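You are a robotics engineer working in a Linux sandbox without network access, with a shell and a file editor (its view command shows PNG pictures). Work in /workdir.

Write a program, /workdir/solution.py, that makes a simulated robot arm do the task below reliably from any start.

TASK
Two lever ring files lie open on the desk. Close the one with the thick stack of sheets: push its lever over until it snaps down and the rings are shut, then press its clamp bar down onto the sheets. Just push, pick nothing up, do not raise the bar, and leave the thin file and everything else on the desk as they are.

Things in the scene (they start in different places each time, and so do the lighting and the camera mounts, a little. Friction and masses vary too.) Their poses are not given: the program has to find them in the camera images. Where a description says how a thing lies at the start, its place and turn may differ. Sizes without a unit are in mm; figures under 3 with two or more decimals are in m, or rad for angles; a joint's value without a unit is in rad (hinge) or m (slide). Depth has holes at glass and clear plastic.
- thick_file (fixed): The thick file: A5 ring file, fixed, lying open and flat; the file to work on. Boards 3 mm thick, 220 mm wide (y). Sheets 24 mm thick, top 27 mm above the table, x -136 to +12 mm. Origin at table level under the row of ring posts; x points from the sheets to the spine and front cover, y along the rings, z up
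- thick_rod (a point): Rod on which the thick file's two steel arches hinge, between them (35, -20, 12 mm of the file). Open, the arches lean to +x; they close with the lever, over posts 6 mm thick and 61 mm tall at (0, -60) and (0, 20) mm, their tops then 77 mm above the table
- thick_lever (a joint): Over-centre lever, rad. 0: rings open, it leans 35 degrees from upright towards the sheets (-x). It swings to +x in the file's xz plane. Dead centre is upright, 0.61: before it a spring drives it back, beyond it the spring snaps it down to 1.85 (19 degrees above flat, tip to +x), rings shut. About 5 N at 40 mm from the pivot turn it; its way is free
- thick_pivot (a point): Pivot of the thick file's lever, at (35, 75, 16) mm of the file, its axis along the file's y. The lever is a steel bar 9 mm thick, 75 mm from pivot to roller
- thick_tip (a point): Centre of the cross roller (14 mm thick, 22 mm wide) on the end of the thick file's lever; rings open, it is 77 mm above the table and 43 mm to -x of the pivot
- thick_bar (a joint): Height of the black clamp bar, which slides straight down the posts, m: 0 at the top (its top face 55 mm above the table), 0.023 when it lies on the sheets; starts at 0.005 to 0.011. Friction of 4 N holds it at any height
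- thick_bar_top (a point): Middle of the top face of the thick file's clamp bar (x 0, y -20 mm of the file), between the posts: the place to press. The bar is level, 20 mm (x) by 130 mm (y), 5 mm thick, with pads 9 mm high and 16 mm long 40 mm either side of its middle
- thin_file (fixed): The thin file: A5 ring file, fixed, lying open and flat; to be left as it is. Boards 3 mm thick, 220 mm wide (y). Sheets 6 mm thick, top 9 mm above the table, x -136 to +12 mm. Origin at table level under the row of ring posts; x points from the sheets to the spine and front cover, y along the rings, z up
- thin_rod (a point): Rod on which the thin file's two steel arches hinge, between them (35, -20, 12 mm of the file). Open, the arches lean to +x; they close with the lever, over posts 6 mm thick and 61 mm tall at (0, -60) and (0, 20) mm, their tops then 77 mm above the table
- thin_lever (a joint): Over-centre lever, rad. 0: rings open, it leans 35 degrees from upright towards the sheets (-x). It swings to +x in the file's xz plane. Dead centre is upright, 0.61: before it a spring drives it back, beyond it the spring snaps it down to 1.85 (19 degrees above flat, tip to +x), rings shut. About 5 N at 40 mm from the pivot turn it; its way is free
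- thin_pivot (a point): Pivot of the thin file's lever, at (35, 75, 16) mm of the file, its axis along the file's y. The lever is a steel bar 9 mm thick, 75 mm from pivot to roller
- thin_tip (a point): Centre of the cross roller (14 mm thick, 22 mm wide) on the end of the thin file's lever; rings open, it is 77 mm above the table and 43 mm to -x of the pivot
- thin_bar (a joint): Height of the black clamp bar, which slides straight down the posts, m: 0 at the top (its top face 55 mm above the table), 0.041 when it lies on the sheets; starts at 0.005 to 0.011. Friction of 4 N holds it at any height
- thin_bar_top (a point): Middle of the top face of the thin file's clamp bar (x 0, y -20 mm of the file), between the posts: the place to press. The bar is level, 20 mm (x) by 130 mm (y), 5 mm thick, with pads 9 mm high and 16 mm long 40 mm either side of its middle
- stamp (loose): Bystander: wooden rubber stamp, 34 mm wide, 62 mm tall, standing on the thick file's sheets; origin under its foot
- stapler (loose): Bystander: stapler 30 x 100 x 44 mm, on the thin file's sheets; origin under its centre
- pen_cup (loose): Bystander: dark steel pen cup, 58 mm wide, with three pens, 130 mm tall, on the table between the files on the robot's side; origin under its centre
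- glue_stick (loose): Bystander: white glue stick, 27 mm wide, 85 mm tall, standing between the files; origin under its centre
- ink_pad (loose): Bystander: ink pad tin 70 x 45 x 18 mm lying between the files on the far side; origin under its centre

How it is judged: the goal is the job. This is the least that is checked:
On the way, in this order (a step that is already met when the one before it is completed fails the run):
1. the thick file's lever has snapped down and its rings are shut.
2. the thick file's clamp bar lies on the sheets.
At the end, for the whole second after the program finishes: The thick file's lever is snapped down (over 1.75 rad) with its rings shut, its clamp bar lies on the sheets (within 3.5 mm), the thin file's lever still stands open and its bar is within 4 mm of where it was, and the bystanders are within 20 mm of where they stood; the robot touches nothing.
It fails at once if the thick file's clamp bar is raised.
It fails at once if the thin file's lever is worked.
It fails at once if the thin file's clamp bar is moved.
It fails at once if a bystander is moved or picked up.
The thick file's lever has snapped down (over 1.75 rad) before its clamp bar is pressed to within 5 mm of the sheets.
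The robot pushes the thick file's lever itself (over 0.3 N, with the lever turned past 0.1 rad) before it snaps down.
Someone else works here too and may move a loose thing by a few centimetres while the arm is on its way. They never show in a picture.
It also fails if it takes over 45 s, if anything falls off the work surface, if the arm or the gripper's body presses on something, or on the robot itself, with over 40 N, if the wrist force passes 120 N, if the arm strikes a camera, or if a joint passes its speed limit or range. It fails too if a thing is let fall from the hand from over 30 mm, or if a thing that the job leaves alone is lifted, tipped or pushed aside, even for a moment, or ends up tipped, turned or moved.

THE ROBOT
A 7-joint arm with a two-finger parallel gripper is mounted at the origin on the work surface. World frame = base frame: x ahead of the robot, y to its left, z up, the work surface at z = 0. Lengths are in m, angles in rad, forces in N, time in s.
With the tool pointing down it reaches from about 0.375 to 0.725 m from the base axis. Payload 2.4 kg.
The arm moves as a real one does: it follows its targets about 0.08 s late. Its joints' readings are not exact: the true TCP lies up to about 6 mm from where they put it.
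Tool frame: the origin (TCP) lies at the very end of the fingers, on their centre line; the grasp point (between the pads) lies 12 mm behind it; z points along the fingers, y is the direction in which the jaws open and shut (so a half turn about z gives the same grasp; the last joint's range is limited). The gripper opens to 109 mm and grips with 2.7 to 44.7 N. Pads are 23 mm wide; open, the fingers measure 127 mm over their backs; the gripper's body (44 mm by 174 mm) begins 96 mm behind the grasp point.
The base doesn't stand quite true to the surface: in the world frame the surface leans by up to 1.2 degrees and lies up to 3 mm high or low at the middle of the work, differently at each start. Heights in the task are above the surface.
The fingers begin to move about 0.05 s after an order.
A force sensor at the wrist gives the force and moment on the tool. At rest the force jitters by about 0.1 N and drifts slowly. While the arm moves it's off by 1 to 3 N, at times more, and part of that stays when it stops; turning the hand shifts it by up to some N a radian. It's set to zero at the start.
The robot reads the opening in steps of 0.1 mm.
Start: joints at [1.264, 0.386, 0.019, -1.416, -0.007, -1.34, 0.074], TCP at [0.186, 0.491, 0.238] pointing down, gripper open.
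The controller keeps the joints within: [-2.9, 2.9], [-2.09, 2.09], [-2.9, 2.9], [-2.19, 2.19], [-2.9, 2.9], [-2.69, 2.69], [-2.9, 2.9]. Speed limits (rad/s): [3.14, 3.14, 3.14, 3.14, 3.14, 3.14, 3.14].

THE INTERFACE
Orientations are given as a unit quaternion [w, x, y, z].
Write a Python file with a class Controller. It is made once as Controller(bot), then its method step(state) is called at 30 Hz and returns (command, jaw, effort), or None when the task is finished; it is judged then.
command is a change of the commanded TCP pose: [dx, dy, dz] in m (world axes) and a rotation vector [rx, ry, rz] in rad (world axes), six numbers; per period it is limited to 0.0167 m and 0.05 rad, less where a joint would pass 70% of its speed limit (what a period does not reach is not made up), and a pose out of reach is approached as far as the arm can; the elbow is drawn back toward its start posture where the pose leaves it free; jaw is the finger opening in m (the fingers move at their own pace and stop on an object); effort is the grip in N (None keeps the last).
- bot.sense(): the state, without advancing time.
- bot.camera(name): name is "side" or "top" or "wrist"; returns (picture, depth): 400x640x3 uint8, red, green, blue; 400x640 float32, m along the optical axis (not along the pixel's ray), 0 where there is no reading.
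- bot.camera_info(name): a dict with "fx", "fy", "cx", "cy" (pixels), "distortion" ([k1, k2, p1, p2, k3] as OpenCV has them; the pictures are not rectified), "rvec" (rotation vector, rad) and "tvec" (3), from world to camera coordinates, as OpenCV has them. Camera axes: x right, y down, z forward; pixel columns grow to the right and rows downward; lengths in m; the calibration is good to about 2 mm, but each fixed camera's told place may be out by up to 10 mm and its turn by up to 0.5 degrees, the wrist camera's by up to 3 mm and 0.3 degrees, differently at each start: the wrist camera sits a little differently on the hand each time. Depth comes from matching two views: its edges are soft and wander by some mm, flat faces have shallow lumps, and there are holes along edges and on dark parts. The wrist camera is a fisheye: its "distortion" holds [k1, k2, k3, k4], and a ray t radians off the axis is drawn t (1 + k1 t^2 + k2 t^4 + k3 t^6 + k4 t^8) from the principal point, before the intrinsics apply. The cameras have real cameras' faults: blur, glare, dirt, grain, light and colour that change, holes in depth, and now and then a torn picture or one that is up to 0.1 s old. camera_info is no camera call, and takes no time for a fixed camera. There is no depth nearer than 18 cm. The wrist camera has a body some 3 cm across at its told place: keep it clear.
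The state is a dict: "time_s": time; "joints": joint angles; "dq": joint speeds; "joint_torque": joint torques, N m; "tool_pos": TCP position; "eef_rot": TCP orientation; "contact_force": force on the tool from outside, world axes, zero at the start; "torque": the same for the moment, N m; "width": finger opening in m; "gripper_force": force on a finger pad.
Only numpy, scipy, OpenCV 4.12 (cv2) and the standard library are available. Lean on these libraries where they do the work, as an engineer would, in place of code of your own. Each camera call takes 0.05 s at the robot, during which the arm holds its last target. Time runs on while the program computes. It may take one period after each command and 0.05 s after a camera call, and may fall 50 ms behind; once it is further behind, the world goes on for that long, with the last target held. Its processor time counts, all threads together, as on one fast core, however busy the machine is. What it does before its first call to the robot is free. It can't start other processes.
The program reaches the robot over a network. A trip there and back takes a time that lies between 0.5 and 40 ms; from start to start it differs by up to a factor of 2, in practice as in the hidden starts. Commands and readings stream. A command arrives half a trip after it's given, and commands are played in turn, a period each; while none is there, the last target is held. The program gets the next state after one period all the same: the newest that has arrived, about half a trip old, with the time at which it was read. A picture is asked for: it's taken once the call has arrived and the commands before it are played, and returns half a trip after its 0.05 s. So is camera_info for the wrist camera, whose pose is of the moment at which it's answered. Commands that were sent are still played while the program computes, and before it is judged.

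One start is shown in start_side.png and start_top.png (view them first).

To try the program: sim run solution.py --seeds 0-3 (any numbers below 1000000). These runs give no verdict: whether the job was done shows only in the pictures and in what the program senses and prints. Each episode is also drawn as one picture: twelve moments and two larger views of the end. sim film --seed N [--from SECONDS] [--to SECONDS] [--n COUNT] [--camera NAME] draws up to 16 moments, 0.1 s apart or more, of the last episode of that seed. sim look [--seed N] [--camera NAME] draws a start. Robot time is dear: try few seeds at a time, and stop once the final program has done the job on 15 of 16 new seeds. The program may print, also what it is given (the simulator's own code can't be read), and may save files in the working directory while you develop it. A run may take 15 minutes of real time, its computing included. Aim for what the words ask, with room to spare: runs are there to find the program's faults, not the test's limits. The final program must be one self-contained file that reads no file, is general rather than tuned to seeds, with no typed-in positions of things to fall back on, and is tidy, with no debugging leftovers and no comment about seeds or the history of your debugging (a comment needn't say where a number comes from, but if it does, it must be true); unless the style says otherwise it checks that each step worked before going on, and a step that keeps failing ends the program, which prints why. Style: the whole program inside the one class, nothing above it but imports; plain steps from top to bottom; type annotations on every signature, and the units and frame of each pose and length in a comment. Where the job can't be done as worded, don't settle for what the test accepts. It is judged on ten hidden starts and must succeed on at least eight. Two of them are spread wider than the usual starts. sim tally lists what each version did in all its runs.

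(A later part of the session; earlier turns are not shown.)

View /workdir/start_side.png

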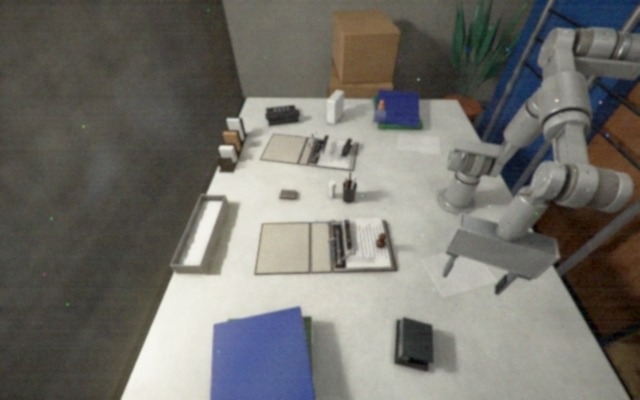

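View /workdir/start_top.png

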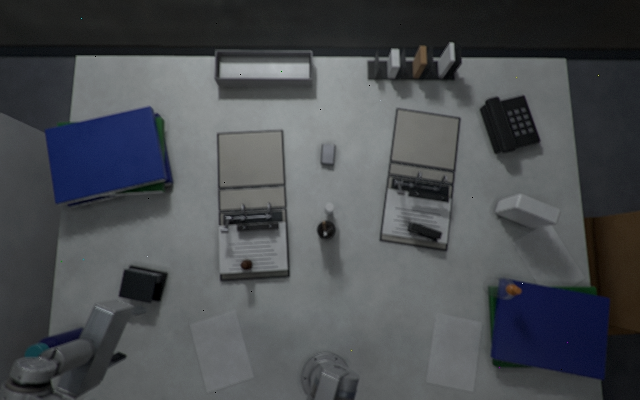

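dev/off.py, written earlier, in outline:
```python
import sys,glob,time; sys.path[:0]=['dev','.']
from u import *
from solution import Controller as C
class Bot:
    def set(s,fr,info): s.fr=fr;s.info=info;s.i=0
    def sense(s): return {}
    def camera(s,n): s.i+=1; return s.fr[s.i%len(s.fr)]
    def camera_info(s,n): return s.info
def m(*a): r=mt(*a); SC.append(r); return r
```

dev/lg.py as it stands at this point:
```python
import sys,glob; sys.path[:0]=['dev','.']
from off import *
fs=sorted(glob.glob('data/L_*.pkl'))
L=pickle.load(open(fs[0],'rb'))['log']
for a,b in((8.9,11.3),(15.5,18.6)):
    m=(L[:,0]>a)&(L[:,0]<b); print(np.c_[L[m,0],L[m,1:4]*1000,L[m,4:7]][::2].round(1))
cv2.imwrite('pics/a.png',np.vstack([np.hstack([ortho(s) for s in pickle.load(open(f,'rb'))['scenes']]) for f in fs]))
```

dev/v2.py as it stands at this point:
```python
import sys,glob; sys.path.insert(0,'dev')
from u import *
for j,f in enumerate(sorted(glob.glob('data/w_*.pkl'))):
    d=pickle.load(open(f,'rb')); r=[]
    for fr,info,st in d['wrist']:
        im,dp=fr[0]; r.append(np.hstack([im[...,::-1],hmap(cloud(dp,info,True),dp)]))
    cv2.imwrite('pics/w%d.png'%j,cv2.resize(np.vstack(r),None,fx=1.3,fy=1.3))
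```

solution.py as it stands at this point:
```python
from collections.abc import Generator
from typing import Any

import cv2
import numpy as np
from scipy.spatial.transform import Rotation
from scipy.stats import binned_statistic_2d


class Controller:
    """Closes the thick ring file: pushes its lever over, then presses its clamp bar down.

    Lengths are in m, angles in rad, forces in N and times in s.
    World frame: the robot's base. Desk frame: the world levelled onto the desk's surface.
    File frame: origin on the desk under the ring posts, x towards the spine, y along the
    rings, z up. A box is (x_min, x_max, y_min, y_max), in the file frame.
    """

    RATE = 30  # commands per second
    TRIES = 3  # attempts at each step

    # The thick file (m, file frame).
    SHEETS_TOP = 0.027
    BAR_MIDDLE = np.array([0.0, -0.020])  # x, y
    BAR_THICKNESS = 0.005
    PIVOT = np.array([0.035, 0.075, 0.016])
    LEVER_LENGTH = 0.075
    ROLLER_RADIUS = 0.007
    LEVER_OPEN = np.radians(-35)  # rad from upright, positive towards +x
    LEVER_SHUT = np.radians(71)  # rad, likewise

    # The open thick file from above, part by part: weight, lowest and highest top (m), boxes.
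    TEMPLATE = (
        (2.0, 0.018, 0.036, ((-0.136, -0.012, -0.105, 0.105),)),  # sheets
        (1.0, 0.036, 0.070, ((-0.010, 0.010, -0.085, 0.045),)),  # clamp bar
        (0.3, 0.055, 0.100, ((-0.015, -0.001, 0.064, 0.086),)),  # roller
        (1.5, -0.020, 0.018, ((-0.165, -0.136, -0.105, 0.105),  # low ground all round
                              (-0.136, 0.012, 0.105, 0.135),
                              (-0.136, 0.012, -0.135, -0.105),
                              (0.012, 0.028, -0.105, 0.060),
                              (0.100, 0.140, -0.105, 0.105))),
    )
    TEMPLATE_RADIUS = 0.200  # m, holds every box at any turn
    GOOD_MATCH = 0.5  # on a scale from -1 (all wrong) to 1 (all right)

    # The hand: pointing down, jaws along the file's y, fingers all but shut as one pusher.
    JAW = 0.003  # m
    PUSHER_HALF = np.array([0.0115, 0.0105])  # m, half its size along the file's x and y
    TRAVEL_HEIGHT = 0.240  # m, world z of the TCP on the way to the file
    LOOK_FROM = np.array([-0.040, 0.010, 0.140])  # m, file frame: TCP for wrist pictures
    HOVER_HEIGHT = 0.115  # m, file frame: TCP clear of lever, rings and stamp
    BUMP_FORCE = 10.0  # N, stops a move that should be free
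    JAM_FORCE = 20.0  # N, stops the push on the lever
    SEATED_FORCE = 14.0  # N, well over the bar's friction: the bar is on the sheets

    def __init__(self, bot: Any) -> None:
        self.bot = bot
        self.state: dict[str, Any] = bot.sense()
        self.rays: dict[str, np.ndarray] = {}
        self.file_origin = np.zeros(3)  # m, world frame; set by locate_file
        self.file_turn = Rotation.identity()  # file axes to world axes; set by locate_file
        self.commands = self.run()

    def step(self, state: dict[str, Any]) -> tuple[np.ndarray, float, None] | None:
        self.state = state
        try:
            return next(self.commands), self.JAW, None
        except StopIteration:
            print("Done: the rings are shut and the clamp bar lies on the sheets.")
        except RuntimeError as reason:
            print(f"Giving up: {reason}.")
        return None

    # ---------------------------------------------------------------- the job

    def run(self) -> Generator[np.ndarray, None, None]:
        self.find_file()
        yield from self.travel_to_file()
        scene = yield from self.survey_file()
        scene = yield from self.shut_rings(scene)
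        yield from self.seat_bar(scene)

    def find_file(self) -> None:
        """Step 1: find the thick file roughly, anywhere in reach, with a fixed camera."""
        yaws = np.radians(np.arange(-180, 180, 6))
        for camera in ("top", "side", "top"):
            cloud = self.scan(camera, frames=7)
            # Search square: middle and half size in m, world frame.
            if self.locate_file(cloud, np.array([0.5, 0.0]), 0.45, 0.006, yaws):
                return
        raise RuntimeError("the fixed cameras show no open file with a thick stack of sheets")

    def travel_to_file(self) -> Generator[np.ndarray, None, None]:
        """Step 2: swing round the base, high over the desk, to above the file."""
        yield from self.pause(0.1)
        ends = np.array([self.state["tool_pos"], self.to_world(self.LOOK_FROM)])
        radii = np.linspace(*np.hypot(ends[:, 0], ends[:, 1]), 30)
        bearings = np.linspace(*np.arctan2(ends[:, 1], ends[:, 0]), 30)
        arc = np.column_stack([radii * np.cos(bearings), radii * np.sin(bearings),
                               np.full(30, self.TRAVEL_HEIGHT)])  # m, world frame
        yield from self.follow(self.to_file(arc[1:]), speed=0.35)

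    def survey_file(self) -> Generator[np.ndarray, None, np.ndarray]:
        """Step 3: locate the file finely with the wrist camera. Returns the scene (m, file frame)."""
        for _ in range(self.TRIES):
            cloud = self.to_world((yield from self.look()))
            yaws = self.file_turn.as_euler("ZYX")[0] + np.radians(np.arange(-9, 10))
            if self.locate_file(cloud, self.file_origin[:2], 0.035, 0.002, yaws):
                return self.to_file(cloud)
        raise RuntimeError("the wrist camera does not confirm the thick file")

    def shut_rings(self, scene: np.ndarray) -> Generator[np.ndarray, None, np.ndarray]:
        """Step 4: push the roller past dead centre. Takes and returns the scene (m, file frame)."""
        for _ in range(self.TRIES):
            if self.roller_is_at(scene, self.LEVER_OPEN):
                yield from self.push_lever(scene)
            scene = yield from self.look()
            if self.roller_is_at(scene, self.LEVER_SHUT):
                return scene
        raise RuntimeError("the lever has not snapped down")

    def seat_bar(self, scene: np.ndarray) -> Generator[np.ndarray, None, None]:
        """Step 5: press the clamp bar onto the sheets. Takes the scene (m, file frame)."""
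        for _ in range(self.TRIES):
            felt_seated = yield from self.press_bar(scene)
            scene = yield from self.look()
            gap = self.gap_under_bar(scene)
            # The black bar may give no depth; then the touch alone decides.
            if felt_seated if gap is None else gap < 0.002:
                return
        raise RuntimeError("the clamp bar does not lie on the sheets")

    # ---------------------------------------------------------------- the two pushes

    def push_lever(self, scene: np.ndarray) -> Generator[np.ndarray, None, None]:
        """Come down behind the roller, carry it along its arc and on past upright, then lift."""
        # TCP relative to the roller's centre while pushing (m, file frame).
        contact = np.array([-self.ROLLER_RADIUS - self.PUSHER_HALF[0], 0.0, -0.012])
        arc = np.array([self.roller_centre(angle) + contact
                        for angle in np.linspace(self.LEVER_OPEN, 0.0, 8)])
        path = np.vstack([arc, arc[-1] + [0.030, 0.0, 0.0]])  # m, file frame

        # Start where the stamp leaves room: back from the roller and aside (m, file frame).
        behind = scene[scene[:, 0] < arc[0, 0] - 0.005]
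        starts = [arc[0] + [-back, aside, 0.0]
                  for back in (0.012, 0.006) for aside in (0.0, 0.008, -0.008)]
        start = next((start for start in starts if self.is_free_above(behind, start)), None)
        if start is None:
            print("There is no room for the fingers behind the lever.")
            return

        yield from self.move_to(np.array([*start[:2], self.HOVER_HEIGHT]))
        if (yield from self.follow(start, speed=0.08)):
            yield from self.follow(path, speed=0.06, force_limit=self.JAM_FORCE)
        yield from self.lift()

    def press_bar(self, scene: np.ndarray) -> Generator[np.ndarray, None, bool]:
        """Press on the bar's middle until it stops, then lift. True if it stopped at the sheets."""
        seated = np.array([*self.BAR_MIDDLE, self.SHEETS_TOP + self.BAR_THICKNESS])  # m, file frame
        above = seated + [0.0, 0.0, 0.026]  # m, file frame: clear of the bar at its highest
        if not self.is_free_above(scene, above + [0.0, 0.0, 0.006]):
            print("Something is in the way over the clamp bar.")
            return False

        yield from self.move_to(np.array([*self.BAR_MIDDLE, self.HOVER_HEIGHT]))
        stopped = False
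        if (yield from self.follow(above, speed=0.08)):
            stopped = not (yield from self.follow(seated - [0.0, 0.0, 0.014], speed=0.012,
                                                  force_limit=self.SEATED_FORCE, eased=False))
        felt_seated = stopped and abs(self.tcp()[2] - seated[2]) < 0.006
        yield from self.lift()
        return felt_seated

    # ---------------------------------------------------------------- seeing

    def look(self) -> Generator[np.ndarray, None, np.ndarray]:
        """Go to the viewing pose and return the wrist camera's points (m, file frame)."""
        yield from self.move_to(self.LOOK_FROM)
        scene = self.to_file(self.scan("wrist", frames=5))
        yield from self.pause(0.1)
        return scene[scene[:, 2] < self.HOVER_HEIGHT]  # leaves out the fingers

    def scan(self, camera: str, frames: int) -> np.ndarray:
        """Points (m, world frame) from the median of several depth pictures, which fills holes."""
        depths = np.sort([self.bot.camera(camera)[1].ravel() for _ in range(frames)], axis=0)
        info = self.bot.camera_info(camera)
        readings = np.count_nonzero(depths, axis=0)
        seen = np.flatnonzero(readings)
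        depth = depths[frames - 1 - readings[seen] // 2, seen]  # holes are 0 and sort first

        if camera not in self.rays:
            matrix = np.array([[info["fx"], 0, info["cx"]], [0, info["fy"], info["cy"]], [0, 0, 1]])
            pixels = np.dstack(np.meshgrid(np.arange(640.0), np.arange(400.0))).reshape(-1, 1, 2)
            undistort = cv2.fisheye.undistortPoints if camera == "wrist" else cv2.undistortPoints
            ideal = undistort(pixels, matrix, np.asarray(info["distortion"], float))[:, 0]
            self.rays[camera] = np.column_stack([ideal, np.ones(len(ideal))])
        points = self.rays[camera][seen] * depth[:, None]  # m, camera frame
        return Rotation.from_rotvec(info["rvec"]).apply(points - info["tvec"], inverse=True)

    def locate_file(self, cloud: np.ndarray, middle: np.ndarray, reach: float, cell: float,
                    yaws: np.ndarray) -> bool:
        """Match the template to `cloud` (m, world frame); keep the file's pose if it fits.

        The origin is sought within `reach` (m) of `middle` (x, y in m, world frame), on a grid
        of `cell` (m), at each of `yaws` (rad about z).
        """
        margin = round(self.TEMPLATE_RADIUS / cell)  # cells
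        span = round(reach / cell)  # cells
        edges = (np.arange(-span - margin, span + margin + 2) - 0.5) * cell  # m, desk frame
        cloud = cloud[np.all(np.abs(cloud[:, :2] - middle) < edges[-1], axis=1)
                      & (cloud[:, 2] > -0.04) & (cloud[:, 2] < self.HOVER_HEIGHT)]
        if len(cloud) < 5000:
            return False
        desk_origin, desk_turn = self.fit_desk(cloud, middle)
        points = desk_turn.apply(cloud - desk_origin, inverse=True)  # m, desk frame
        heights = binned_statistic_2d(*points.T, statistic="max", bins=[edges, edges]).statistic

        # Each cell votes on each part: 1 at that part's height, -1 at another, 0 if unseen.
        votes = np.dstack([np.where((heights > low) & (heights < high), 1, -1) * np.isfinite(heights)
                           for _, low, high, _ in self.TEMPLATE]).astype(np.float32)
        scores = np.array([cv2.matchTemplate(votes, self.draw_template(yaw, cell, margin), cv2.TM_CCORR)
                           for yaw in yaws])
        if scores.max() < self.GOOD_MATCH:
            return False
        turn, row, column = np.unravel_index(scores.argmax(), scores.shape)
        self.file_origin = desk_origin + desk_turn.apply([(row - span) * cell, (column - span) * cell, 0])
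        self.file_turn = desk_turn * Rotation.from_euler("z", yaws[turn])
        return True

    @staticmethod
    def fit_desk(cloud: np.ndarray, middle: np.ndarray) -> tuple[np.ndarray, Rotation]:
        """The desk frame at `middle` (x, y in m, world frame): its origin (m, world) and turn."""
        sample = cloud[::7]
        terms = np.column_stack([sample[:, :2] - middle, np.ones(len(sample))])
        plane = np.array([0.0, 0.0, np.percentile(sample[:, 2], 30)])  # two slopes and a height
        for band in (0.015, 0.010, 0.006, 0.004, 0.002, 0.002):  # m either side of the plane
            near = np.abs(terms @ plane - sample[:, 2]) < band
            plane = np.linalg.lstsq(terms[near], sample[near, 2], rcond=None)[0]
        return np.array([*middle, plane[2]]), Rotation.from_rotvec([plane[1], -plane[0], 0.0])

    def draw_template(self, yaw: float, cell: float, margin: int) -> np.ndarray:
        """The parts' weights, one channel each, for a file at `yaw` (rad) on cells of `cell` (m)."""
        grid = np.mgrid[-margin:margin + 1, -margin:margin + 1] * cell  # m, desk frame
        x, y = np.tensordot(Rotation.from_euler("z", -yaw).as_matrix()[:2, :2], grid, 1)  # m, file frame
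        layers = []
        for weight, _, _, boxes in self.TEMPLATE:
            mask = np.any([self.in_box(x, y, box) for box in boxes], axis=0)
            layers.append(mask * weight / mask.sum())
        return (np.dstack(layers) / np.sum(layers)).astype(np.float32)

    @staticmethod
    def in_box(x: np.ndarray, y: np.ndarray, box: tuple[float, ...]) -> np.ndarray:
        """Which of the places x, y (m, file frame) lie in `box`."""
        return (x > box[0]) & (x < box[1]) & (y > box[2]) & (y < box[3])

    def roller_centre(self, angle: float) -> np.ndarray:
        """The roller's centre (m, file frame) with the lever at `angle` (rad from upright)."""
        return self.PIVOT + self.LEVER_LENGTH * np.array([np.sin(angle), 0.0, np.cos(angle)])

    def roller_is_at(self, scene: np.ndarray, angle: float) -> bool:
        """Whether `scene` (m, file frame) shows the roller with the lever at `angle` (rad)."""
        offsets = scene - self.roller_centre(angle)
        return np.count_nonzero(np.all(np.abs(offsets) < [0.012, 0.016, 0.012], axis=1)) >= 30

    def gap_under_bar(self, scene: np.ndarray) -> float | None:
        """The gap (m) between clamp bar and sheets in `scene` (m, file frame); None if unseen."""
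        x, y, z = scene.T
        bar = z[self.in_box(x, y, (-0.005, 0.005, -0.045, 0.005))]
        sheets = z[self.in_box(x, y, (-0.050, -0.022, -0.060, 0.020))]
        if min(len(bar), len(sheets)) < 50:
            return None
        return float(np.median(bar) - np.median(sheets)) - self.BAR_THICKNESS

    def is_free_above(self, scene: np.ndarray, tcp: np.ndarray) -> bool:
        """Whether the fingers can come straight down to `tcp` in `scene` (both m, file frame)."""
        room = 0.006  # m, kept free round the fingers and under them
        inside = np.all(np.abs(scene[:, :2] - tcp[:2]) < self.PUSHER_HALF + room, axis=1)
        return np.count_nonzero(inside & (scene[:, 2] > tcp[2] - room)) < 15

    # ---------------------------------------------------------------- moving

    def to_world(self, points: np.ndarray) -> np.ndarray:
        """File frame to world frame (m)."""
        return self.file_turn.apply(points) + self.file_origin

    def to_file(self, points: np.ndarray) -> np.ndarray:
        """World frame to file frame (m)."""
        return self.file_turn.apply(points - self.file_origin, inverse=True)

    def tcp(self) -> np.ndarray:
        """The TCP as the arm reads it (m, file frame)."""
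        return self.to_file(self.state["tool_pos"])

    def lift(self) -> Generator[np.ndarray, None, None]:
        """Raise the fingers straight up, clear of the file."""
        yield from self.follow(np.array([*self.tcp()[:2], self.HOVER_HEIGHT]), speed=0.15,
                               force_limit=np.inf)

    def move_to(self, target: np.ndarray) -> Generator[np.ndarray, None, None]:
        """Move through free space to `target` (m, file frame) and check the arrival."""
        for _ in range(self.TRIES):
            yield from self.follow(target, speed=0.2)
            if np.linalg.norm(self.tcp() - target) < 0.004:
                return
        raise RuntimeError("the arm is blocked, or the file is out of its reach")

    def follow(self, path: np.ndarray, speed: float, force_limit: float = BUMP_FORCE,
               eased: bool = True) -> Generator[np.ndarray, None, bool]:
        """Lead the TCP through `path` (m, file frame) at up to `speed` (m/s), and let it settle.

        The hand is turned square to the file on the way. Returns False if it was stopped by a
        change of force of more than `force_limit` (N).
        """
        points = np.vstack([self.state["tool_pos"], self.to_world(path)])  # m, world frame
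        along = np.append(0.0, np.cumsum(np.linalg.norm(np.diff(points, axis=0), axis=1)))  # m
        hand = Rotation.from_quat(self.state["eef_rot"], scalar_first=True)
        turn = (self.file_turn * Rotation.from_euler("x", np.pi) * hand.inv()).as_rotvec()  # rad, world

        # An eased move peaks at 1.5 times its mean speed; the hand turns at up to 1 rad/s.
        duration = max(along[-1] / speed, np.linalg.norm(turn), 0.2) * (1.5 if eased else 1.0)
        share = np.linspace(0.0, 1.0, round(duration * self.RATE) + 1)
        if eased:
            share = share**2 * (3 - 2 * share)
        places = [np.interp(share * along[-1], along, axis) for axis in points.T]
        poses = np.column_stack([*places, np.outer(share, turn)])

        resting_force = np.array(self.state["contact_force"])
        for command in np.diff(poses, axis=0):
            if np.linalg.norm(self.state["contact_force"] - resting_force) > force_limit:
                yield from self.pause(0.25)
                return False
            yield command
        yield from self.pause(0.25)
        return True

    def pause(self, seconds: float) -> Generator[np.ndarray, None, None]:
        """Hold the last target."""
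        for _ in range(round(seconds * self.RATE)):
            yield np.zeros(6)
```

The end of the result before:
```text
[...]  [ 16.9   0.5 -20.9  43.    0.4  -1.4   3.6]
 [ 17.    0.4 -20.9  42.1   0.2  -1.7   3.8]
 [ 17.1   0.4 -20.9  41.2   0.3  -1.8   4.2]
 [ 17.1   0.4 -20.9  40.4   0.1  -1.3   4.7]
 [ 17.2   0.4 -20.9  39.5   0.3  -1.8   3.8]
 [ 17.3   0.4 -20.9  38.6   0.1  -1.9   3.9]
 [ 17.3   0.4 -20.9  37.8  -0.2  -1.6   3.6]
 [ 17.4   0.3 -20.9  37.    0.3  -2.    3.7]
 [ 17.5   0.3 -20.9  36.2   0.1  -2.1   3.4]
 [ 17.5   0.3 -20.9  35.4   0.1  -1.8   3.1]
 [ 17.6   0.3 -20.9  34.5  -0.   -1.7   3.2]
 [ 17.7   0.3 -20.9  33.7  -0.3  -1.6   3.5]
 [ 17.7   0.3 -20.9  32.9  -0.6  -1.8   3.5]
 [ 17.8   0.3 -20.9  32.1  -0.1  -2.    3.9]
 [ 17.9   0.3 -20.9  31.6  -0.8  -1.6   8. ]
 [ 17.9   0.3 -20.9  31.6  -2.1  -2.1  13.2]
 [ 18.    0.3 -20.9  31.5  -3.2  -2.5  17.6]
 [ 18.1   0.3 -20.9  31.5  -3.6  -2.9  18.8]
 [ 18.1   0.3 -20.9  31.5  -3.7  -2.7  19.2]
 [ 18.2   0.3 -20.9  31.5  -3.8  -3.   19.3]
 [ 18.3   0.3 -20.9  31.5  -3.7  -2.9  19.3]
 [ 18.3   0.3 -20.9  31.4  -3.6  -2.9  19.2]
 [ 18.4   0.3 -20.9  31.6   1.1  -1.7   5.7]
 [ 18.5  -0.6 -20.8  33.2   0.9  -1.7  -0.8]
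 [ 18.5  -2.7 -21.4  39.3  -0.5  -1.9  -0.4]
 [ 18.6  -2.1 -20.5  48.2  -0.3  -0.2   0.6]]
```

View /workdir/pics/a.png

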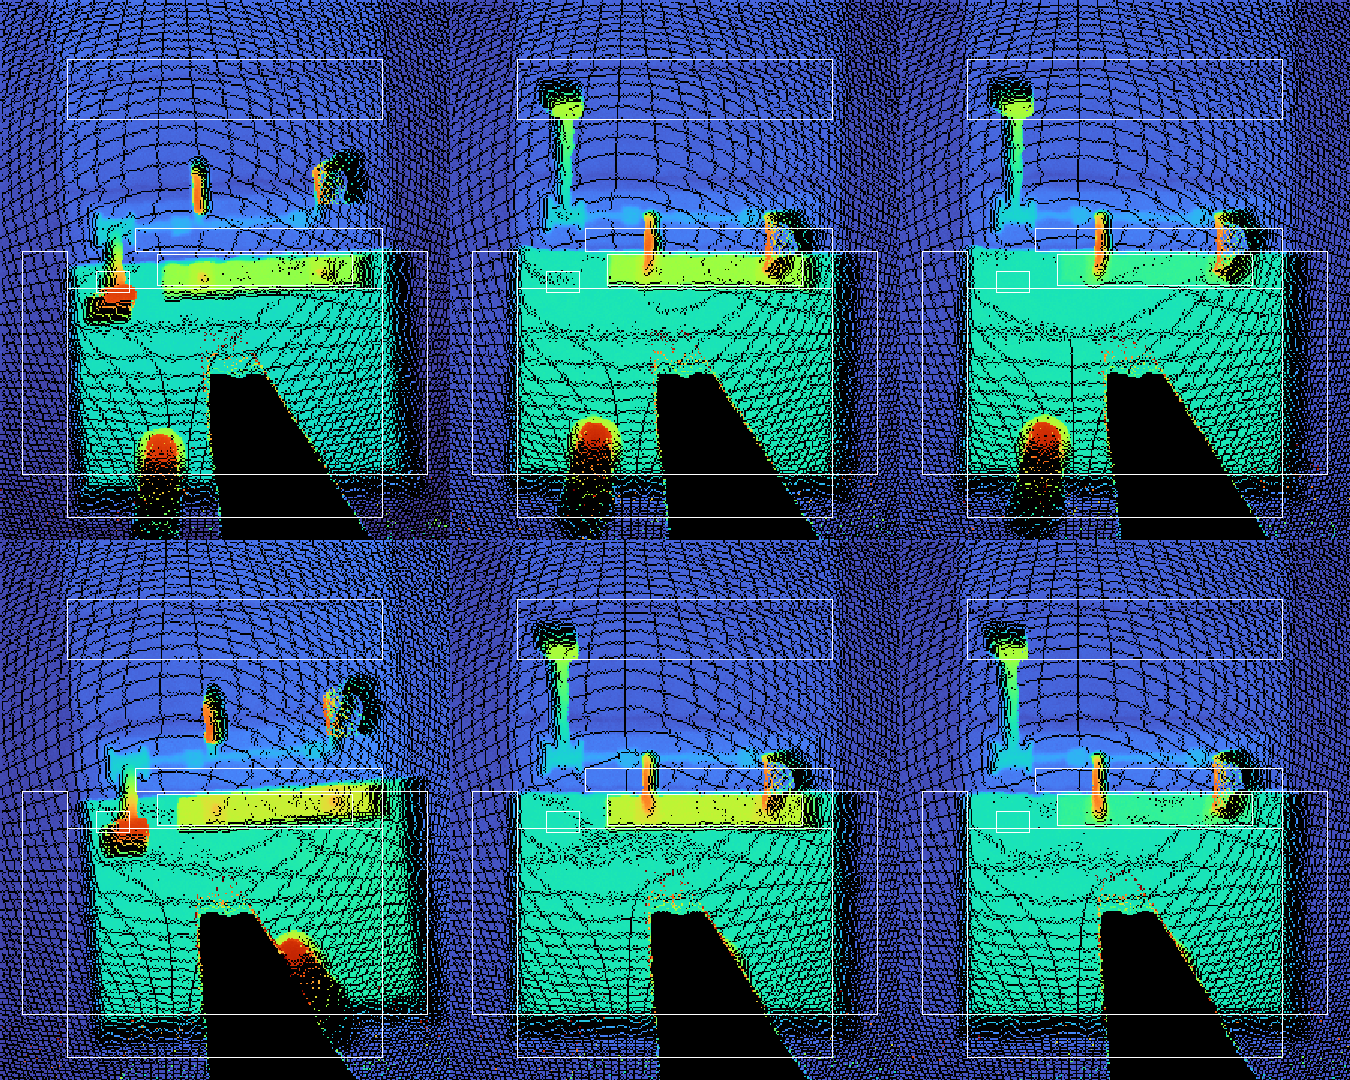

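```bash
cd /workdir; python3 - <<'E'
s=open('solution.py').read()
a=s.index('        # TCP relative to the roller'); b=s.index('        start = next(')
s=s[:a]+'''        # The fingers climb faster than the roller, so friction helps the lever and cannot jam it.
        angles = np.linspace(self.LEVER_OPEN, 0.0, 8)  # rad from upright
        overlaps = np.linspace(0.020, 0.011, 8)  # m that the TCP is below the roller's centre
        standoff = self.ROLLER_RADIUS + self.PUSHER_HALF[0]  # m that it is behind that centre
        arc = np.array([self.roller_centre(angle) - [standoff, 0.0, overlap]
                        for angle, overlap in zip(angles, overlaps)])  # m, file frame
        path = np.vstack([arc, arc[-1] + [0.030, 0.0, 0.0]])  # m, file frame

        # Start where the stamp leaves room: back down the slope, or aside (m, file frame).
        behind = scene[scene[:, 0] < arc[0, 0] - 0.005]
        starts = [arc[0] + [-back, aside, -0.7 * back]
                  for back in (0.012, 0.006) for aside in (0.0, 0.008, -0.008)]
'''+s[b:]
open('solution.py','w').write(s)
E
cat > dev/ru.py <<'E'
import sys,glob; sys.path[:0]=['dev','.']
from off import *
ims=[]
for f in sorted(glob.glob('data/L_*.pkl'))[-6:]:
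    cl=pickle.load(open(f,'rb'))['clouds'][0].astype(float); c=C(Bot()); SC.clear()
    Y=np.arange(-180,180,6)
    c.locate_file(cl,np.array([.5,0]),.45,.006,np.radians(Y)); S=np.array(SC)
    for k in range(3):
        t,i,j=np.unravel_index(S.argmax(),S.shape); print(round(S.max(),2),Y[t],round(.5+(i-75)*.006,3),round((j-75)*.006,3)); S[:,max(i-20,0):i+20,max(j-20,0):j+20]=-1
    print()
E
python3 dev/ru.py; cat solution.py dev/wrap.txt > dev/logged.py; sim run dev/logged.py --seeds 0,3,4
```

```text
0.87 0 0.476 0.258
0.44 -180 0.95 0.27
0.4 174 0.95 0.144

0.79 18 0.524 -0.294
0.49 -180 0.938 0.156
0.44 -180 0.932 0.282

seed 0: ran (22.81 s, 3.38 s of it while the program computed)
  peaks (forces smoothed over 0.04 s; joint_speed as a share of its limit): {'wrist_N': 19.92, 'joint_speed': 0.18}
  printed:
    locate True 0.88/0.46 [0.476 0.258 0.007] [0.  0.1 0.7]
     follow t=5.5 True at [-0.0376  0.0104  0.233 ] err [ 2.6 -0.8  0.3] Fmax [-0.1 -4.   1.1]
     follow t=6.5 True at [-0.0396  0.0093  0.1416] err [ 0.4 -0.7  1.6] Fmax [-0.4 -2.1 -0.4]
    locate True 0.77/0.42 [0.472  0.254  0.0057] [ 4.  -0.8  0.9]
    roller -35 444 [ 0.0037 -0.0005  0.0048]
     follow t=8.2 True at [-0.0391  0.0761  0.115 ] err [-0.6  1.1 -0. ] Fmax [-0.8  3.3  0.8]
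     follow t=9.7 True at [-0.0379  0.0739  0.0492] err [ 0.6 -1.1  0.1] Fmax [ 1.8 -0.3 -0.3]
     follow t=12.3 True at [0.0466 0.0752 0.0802] err [0.1 0.2 0.2] Fmax [-3.6 -1.4 -0.1]
     follow t=12.9 True at [0.0463 0.075  0.1144] err [-0.3 -0.2 -0.6] Fmax [-0.4  1.5 -1.9]
     follow t=14.0 True at [-0.0395  0.01    0.141 ] err [ 0.5 -0.   1. ] Fmax [ 2.2  1.2 -0.6]
    roller 71 390 [-0.0007 -0.0019  0.0029]
     follow t=15.2 True at [-0.0007 -0.0186  0.1145] err [-0.7  1.4 -0.5] Fmax [-1.7  2.8  0.2]
     follow t=16.5 True at [ 0.0008 -0.0217  0.0583] err [ 0.8 -1.7  0.3] Fmax [1.3 0.6 0.9]
     follow t=19.2 False at [ 0.0003 -0.0209  0.0315] err [ 0.3 -0.9 13.5] Fmax [-4.3 -2.3 19. ]
     follow t=20.3 True at [-0.0003 -0.0202  0.1121] err [-0.6  0.8 -2.9] Fmax [  5.5   2.3 -20.9]
     follow t=21.0 True at [-0.04    0.0108  0.141 ] err [0.  0.8 1. ] Fmax [-0.4  2.8 -1.5]
    gap -0.0002200469558413234
    Done: the rings are shut and the clamp bar lies on the sheets.
    L_2430853.pkl
seed 3: ran (24.03 s, 2.88 s of it while the program computed)
  peaks (forces smoothed over 0.04 s; joint_speed as a share of its limit): {'wrist_N': 18.23, 'joint_speed': 0.19}
  printed:
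    locate True 0.86/0.49 [ 0.524  -0.168   0.0021] [ 6.  -1.  -0.1]
     follow t=6.5 True at [-0.037   0.0096  0.2403] err [ 1.2 -0.2  1.6] Fmax [ 0.   2.3 -3.6]
     follow t=7.6 True at [-0.0403  0.0093  0.1403] err [-0.3 -0.7  0.3] Fmax [ 1.9 -0.1 -2.2]
    locate True 0.81/0.46 [ 0.528  -0.162  -0.0028] [ 7.  -1.9 -0.1]
    roller -35 479 [ 0.0021 -0.0016  0.0043]
     follow t=9.4 True at [-0.0384  0.0759  0.1154] err [0.1 0.9 0.4] Fmax [ 1.3  2.7 -1.1]
     follow t=10.9 True at [-0.0385  0.0742  0.0488] err [-0.  -0.8 -0.2] Fmax [ 0.6  1.2 -0.8]
     follow t=13.6 True at [0.0466 0.0748 0.0801] err [ 0.1 -0.2  0.1] Fmax [-3.6  0.6 -2.7]
     follow t=14.2 True at [0.0464 0.0749 0.1145] err [-0.1  0.1 -0.5] Fmax [-0.7 -1.6  1.3]
     follow t=15.3 True at [-0.0402  0.0098  0.1407] err [-0.2 -0.2  0.7] Fmax [-2.3 -1.7  1.3]
    roller 71 389 [-0.001  -0.001   0.0027]
     follow t=16.4 True at [-0.0005 -0.0214  0.1155] err [-0.5 -1.4  0.5] Fmax [-1.5  0.8 -2.7]
     follow t=17.8 True at [ 0.0003 -0.0193  0.0575] err [ 0.3  0.7 -0.5] Fmax [ 0.6 -0.6 -1.6]
     follow t=20.4 False at [-0.0001 -0.0194  0.0308] err [-0.1  0.6 12.8] Fmax [-4.4  4.6 17.1]
     follow t=21.6 True at [-0.0003 -0.0197  0.1125] err [-0.2 -0.3 -2.5] Fmax [  3.4  -3.4 -18.7]
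     follow t=22.2 True at [-0.0396  0.0096  0.1411] err [ 0.4 -0.4  1.1] Fmax [-2.1  0.6  1. ]
    gap -0.0002944736845239505
    Done: the rings are shut and the clamp bar lies on the sheets.
    L_2431212.pkl
seed 4: ran (22.51 s, 3.08 s of it while the program computed)
  peaks (forces smoothed over 0.04 s; joint_speed as a share of its limit): {'wrist_N': 18.45, 'joint_speed': 0.2}
  printed:
    locate True 0.81/0.51 [ 0.572   0.198  -0.0108] [ 6.   0.8 -0.1]
     follow t=5.2 True at [-0.0377  0.0097  0.2518] err [ 4.  -0.1  1.6] Fmax [ 1.6  0.5 -4.6]
     follow t=6.3 True at [-0.0405  0.0093  0.1415] err [-0.5 -0.7  1.5] Fmax [-0.2 -1.2  2.8]
    locate True 0.80/0.46 [ 0.58    0.194  -0.0012] [ 9.  -0.  -0.2]
    roller -35 538 [ 0.0038 -0.0017  0.0053]
     follow t=8.2 True at [-0.0389  0.0765  0.1151] err [-0.4  1.5  0.1] Fmax [ 2.  -3.3  0.4]
     follow t=9.7 True at [-0.0381  0.0734  0.0489] err [ 0.4 -1.6 -0.1] Fmax [-1.6 -0.4 -0.4]
     follow t=12.3 True at [0.0468 0.0752 0.0802] err [0.3 0.2 0.2] Fmax [-3.3 -0.1 -3.5]
     follow t=12.9 True at [0.0464 0.075  0.1142] err [-0.4 -0.2 -0.8] Fmax [-0.8 -1.2 -1.9]
     follow t=14.0 True at [-0.0397  0.0093  0.1412] err [ 0.3 -0.7  1.2] Fmax [ 0.9  2.3 -0.6]
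    roller 71 417 [-0.0005 -0.0023  0.0034]
     follow t=15.2 True at [ 0.0003 -0.0184  0.1145] err [ 0.3  1.6 -0.5] Fmax [ 1.2  0.1 -3.2]
     follow t=16.5 True at [-0.0001 -0.0222  0.0583] err [-0.1 -2.2  0.3] Fmax [ 0.3 -2.2  0.7]
     follow t=19.0 False at [-0.0003 -0.0219  0.035 ] err [-0.3 -1.9 17. ] Fmax [-6.1 -0.6 17.3]
     follow t=20.0 True at [-0.0005 -0.0198  0.1118] err [-0.2  2.1 -3.2] Fmax [  5.5   0.3 -18.6]
     follow t=20.7 True at [-0.0401  0.01    0.1411] err [-0.1  0.   1.1] Fmax [2.5 0.3 0.8]
    gap -0.0003463911254034625
    Done: the rings are shut and the clamp bar lies on the sheets.
    L_2431156.pkl
seed 0 drawn, picture: /workdir/pics/film_10_0.png
seed 3 drawn, picture: /workdir/pics/film_10_3.png
seed 4 drawn, picture: /workdir/pics/film_10_4.png
3 run
```

```bash
cd /workdir; python3 - <<'E'
s=open('solution.py').read()
def rep(a,b):
    global s
    assert s.count(a)==1,a
    s=s.replace(a,b)
def between(a,b,new):
    global s
    i=s.index(a); j=s.index(b,i); s=s[:i]+new+s[j:]
between('    def find_file','    def survey_file','''    def find_file(self) -> None:
        """Step 1: find the thick file roughly, anywhere in reach, with a fixed camera."""
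        middle, reach = np.array([0.50, 0.0]), np.array([0.25, 0.55])  # m, world x and y
        yaws = np.radians(np.arange(-180, 180, 6))  # rad, world frame
        for camera in ("top", "side", "top"):
            if self.locate_file(self.scan(camera, frames=7), middle, reach, 0.006, yaws):
                return
        raise RuntimeError("the fixed cameras show no open file with a thick stack of sheets")

    def travel_to_file(self) -> Generator[np.ndarray, None, None]:
        """Step 2: swing round the base, high over the desk, to above the file."""
        yield from self.pause(0.1)
        for _ in range(self.TRIES):
            ends = np.array([self.state["tool_pos"], self.to_world(self.LOOK_FROM)])  # m, world frame
            radii = np.linspace(*np.hypot(ends[:, 0], ends[:, 1]), 30)  # m from the base axis
            bearings = np.linspace(*np.arctan2(ends[:, 1], ends[:, 0]), 30)  # rad about it
            arc = np.column_stack([radii * np.cos(bearings), radii * np.sin(bearings),
                                   np.full(30, self.TRAVEL_HEIGHT)])  # m, world frame
            if (yield from self.follow(self.to_file(arc[1:]), speed=0.35)):
                return
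        raise RuntimeError("the arm is blocked on its way to the file")

''')
between('        for _ in range(self.TRIES):\n            cloud = self.to_world','        raise RuntimeError("the wrist','''        reach = np.array([0.036, 0.036])  # m, world x and y, round the rough place
        for _ in range(self.TRIES):
            cloud = self.to_world((yield from self.look()))  # m, world frame
            yaws = self.file_turn.as_euler("ZYX")[0] + np.radians(np.arange(-9, 10))  # rad, world frame
            if self.locate_file(cloud, self.file_origin[:2], reach, 0.002, yaws):
                return self.to_file(cloud)
''')
rep('''            if self.roller_is_at(scene, self.LEVER_OPEN):
                yield from self.push_lever(scene)
            scene = yield from self.look()
            if self.roller_is_at(scene, self.LEVER_SHUT):
''','''            yield from self.push_lever(scene)
            scene = yield from self.look()
            if self.lever_is_down(scene):
''')
rep('''            gap = self.gap_under_bar(scene)
            # The black bar may give no depth; then the touch alone decides.
            if felt_seated if gap is None else gap < 0.002:
                return
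''','''            gap = self.gap_under_bar(scene)  # m
            # The black bar may give no depth; then the touch alone decides.
            seated = felt_seated if gap is None else gap < 0.002
            if seated:
                return
''')
between('    def roller_is_at','    def gap_under_bar','''    def lever_is_down(self, scene: np.ndarray) -> bool:
        """Whether `scene` (m, file frame) shows the roller where it lies with the rings shut."""
        half_size = [0.012, 0.016, 0.012]  # m, file frame: the roller and a little more
        near = np.abs(scene - self.roller_centre(self.LEVER_SHUT)) < half_size
        return np.count_nonzero(near.all(axis=1)) >= 30

''')
rep('middle: np.ndarray, reach: float, cell: float,','middle: np.ndarray, reach: np.ndarray, cell: float,')
rep('''within `reach` (m) of `middle` (x, y in m, world frame), on a grid
        of `cell` (m), at each of `yaws` (rad about z).''','''within `reach` of `middle` (both x, y in m, world frame), on a
        grid of `cell` (m), at each of `yaws` (rad about z).''')
between('        span = round(reach','        if len(cloud) < 5000','''        spans = np.round(reach / cell)  # cells
        edges = [(np.arange(-half, half + 2) - 0.5) * cell for half in spans + margin]  # m, desk frame
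        cloud = cloud[np.all(np.abs(cloud[:, :2] - middle) < reach + self.TEMPLATE_RADIUS, axis=1)
                      & (np.abs(cloud[:, 2]) < self.HOVER_HEIGHT)]
''')
rep('bins=[edges, edges]).statistic','bins=edges).statistic  # m')
between('        turn, row, column =','        self.file_turn = desk','''        turn, *place = np.unravel_index(scores.argmax(), scores.shape)
        self.file_origin = desk_origin + desk_turn.apply([*(place - spans) * cell, 0.0])
''')
between('        above = seated +','        if not self.is_free_above(scene, above','''        above = seated + [0.0, 0.0, 0.026]  # m, file frame: just over the bar as it starts
        beyond = seated - [0.0, 0.0, 0.014]  # m, file frame: the sheets stop the move before this
''')
rep('self.is_free_above(scene, above + [0.0, 0.0, 0.006])','self.is_free_above(scene, above + [0.0, 0.0, self.CLEARANCE])')
between('            stopped = not (yield','        yield from self.lift()\n        return felt','''            stopped = not (yield from self.follow(beyond, speed=0.012, eased=False,
                                                  force_limit=self.SEATED_FORCE))
        felt_seated = stopped and abs(self.tcp()[2] - seated[2]) < 0.006  # m, the arm's own error
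''')
between('        room = 0.006','    # ------','''        inside = np.all(np.abs(scene[:, :2] - tcp[:2]) < self.PUSHER_HALF + self.CLEARANCE, axis=1)
        return np.count_nonzero(inside & (scene[:, 2] > tcp[2] - self.CLEARANCE)) < 15

''')
rep("    TRAVEL_HEIGHT =","    CLEARANCE = 0.006  # m, kept free round the fingers and under them as they come down\n    TRAVEL_HEIGHT =")
rep("- target) < 0.004:","- target) < 0.004:  # m")
rep("    Lengths are in m, angles in rad, forces in N and times in s.","    Lengths are in m, speeds in m/s, angles in rad, forces in N and times in s.")
rep("        behind = scene[scene[:, 0] < arc[0, 0] - 0.005]\n","        behind = scene[scene[:, 0] < arc[0, 0] - 0.005]  # leaves out the roller\n")
rep("(-0.005, 0.005, -0.045, 0.005))]","(-0.005, 0.005, -0.045, 0.005))]  # between the pads")
rep("(-0.050, -0.022, -0.060, 0.020))]","(-0.050, -0.022, -0.060, 0.020))]  # just behind the bar")
rep("        poses = np.column_stack([*places, np.outer(share, turn)])","        poses = np.column_stack([*places, np.outer(share, turn)])  # m and rad, world frame")
open('solution.py','w').write(s)
w=open('dev/wrap.txt').read()
w=w.replace("def roller_is_at(s,sc,a):","def lever_is_down(s,sc):\n        a=s.LEVER_SHUT").replace("super().roller_is_at(sc,a)","super().lever_is_down(sc)")
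open('dev/wrap.txt','w').write(w)
E
cat > dev/ru.py <<'E'
import sys,glob; sys.path[:0]=['dev','.']
from off import *
Y=np.arange(-180,180,6)
def go(c,cl,tag):
    SC.clear(); t0=time.process_time(); ok=c.locate_file(cl,np.array([.5,0]),np.array([.25,.55]),.006,np.radians(Y)); S=np.array(SC); o=[]
    for k in range(2):
        t,i,j=np.unravel_index(S.argmax(),S.shape); o.append('%.2f (%d %.3f %.3f)'%(S.max(),Y[t],.5+(i-42)*.006,(j-92)*.006)); S[:,max(i-20,0):i+20,max(j-20,0):j+20]=-1
    print(tag,ok,*o,c.file_origin,round(time.process_time()-t0,1))
for f in sorted(glob.glob('data/L_*.pkl')):
    d=pickle.load(open(f,'rb')); c=C(Bot()); top=d['clouds'][0].astype(float); go(c,top,f)
    def stamp(S):
        p=S[c.in_box(S[:,0],S[:,1],(-.14,-.035,-.105,.105))&(S[:,2]>.068)&(S[:,2]<.1)]; return (len(p),(np.median(p,0)[:2]*1000).round() if len(p) else None)
    a=stamp(c.to_file(top)); print('   stamp top',a,'wrist',[stamp(s) for s in d['scenes'][1:]])
for f in sorted(glob.glob('data/w_*.pkl')):
    d=pickle.load(open(f,'rb')); b=Bot(); c=C(b); b.set(*d['side'][0][:2]); go(c,c.scan('side',3),'side')
E
cat solution.py dev/wrap.txt > dev/logged.py; sim run dev/logged.py --seeds 5-8 | grep -v -E "follow.*True.*err.*Fmax \[ ?-?[0-3]\.[0-9]? +-?[0-3]\.[0-9]? +-?[0-3]\.[0-9 ]?\]"; python3 dev/ru.py
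```

```text
seed 5: ran (23.71 s, 2.32 s of it while the program computed)
  peaks (forces smoothed over 0.04 s; joint_speed as a share of its limit): {'wrist_N': 19.1, 'joint_speed': 0.19}
  printed:
    locate True 0.81/0.30 [ 0.476  -0.216  -0.0106] [-18.    0.3   0.9]
    locate True 0.82/0.44 [ 0.486  -0.218  -0.0035] [-16.   -0.5   0.5]
    roller 71 385 [-0.0009 -0.0026  0.0038]
     follow t=20.1 False at [-0.0004 -0.0206  0.0303] err [-0.4 -0.6 12.3] Fmax [-4.6  1.2 18.6]
     follow t=21.2 True at [-0.0006 -0.0202  0.1123] err [-0.2  0.5 -2.7] Fmax [  5.5  -3.5 -20.4]
    gap -0.00022693249578482119
    Done: the rings are shut and the clamp bar lies on the sheets.
    L_2442175.pkl
seed 6: ran (22.57 s, 2.62 s of it while the program computed)
  peaks (forces smoothed over 0.04 s; joint_speed as a share of its limit): {'wrist_N': 19.32, 'joint_speed': 0.17}
  printed:
    locate True 0.86/0.29 [0.506  0.102  0.0096] [-0.   0.7 -0.2]
    locate True 0.77/0.45 [0.514  0.098  0.0054] [-3.   0.2  0.2]
     follow t=11.9 True at [0.0468 0.0752 0.0802] err [0.3 0.2 0.2] Fmax [-4.2 -0.8 -1. ]
    roller 71 399 [-0.0005 -0.0013  0.0031]
     follow t=19.0 False at [-0.0004 -0.021   0.0296] err [-0.4 -1.  11.6] Fmax [-6.2 -1.3 18.3]
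     follow t=20.1 True at [-0.0003 -0.0202  0.1125] err [ 0.1  0.8 -2.5] Fmax [  4.9   1.2 -19.8]
     follow t=20.8 True at [-0.0405  0.0108  0.141 ] err [-0.5  0.8  1. ] Fmax [0.2 4.5 1. ]
    gap -0.00013549294350312987
    Done: the rings are shut and the clamp bar lies on the sheets.
    L_2441811.pkl
seed 7: ran (24.28 s, 3.08 s of it while the program computed)
  peaks (forces smoothed over 0.04 s; joint_speed as a share of its limit): {'wrist_N': 20.1, 'joint_speed': 0.19}
  printed:
    locate True 0.86/0.28 [ 0.56   -0.162  -0.0039] [18.  -1.1  0.6]
    locate True 0.79/0.43 [ 0.562  -0.16   -0.0027] [21.  -1.3  0.1]
     follow t=15.5 True at [-0.0395  0.0105  0.1407] err [0.5 0.5 0.7] Fmax [0.9 0.8 4.1]
    roller 71 384 [-0.0016 -0.0015  0.0032]
     follow t=20.7 False at [-0.0002 -0.0197  0.0329] err [-0.2  0.3 14.9] Fmax [-3.3  5.2 18.8]
     follow t=21.8 True at [-0.0003 -0.0198  0.1118] err [-0.1 -0.1 -3.2] Fmax [  4.6  -6.8 -20. ]
    gap -0.0002981924477287309
    Done: the rings are shut and the clamp bar lies on the sheets.
    L_2441790.pkl
seed 8: ran (22.41 s, 2.79 s of it while the program computed)
  peaks (forces smoothed over 0.04 s; joint_speed as a share of its limit): {'wrist_N': 18.86, 'joint_speed': 0.18}
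  printed:
    locate True 0.89/0.31 [0.494  0.204  0.0087] [-0.   0.4 -0.1]
     follow t=4.8 True at [-0.0376  0.0096  0.2323] err [ 3.1 -0.3  1.3] Fmax [-0.4  4.8  1.7]
    locate True 0.78/0.44 [0.496  0.206  0.0005] [ 0.  -0.4 -0.3]
    roller 71 394 [-0.0028 -0.0002  0.0036]
     follow t=18.8 False at [-0.     -0.0214  0.0312] err [-0.  -1.4 13.2] Fmax [-5.3 -2.4 18.1]
     follow t=19.9 True at [-0.0008 -0.0191  0.1124] err [-0.8  2.4 -2.6] Fmax [  6.9   2.  -18.6]
    gap -0.0001777543832795483
    Done: the rings are shut and the clamp bar lies on the sheets.
    L_2441710.pkl
seed 5 drawn, picture: /workdir/pics/film_14_5.png
seed 6 drawn, picture: /workdir/pics/film_14_6.png
seed 7 drawn, picture: /workdir/pics/film_14_7.png
seed 8 drawn, picture: /workdir/pics/film_14_8.png
4 run
data/L_2420031.pkl True 0.87 (0 0.476 0.258) 0.35 (-180 0.350 0.252) [0.476 0.258 0.007] 1.9
   stamp top (39, array([-116.,   47.])) wrist [(563, array([-108.,   52.], dtype=float32)), (565, array([-108.,   52.], dtype=float32))]
data/L_2420417.pkl True 0.80 (18 0.524 -0.294) 0.29 (108 0.752 -0.552) [ 0.524  -0.294   0.0003] 2.4
   stamp top (35, array([-101.,  -26.])) wrist [(97, array([-74.,  -4.], dtype=float32)), (87, array([-77.,  -1.], dtype=float32))]
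data/L_2430853.pkl True 0.88 (0 0.476 0.258) 0.33 (-180 0.350 0.252) [0.476 0.258 0.007] 2.0
   stamp top (38, array([-116.,   47.])) wrist [(607, array([-108.,   54.], dtype=float32)), (604, array([-108.,   54.], dtype=float32))]
data/L_2431156.pkl True 0.81 (6 0.572 0.198) 0.27 (-168 0.446 0.174) [ 0.572   0.198  -0.0108] 2.1
   stamp top (35, array([-103.,  -17.])) wrist [(106, array([-74.,   6.], dtype=float32)), (98, array([-71.,   1.], dtype=float32))]
data/L_2431212.pkl True 0.86 (6 0.524 -0.168) 0.25 (-174 0.380 -0.180) [ 0.524  -0.168   0.0021] 2.2
   stamp top (28, array([-99.,  -8.])) wrist [(76, array([-73.,   7.], dtype=float32)), (89, array([-73.,  -1.], dtype=float32))]
data/L_2441710.pkl True 0.89 (0 0.494 0.204) 0.28 (-174 0.368 0.192) [0.494  0.204  0.0087] 2.1
   stamp top (28, array([-111.,  -53.])) wrist [(329, array([-100.,  -48.], dtype=float32)), (334, array([-100.,  -48.], dtype=float32))]
data/L_2441790.pkl True 0.86 (18 0.560 -0.162) 0.24 (-156 0.434 -0.210) [ 0.56   -0.162  -0.0039] 2.1
   stamp top (41, array([-105.,  -37.])) wrist [(158, array([-82., -24.], dtype=float32)), (142, array([-89., -28.], dtype=float32))]
data/L_2441811.pkl True 0.86 (0 0.506 0.102) 0.24 (-168 0.380 0.102) [0.506  0.102  0.0096] 2.0
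   stamp top (44, array([-97., -70.])) wrist [(577, array([-90., -67.], dtype=float32)), (576, array([-89., -68.], dtype=float32))]
data/L_2442175.pkl True 0.81 (-18 0.476 -0.216) 0.27 (168 0.350 -0.180) [ 0.476  -0.216  -0.0106] 1.9
   stamp top (51, array([-110.,   -6.])) wrist [(70, array([-74.,   9.], dtype=float32)), (65, array([-75.,  -3.], dtype=float32))]
side True 0.83 (0 0.464 0.252) 0.30 (-180 0.338 0.252) [ 0.464   0.252  -0.0005] 1.8
side True 0.79 (-6 0.536 0.294) 0.30 (-180 0.410 0.300) [ 0.536  0.294 -0.001] 1.9
side False 0.46 (18 0.524 -0.306) 0.19 (-156 0.392 -0.360) [0. 0. 0.] 1.9
```

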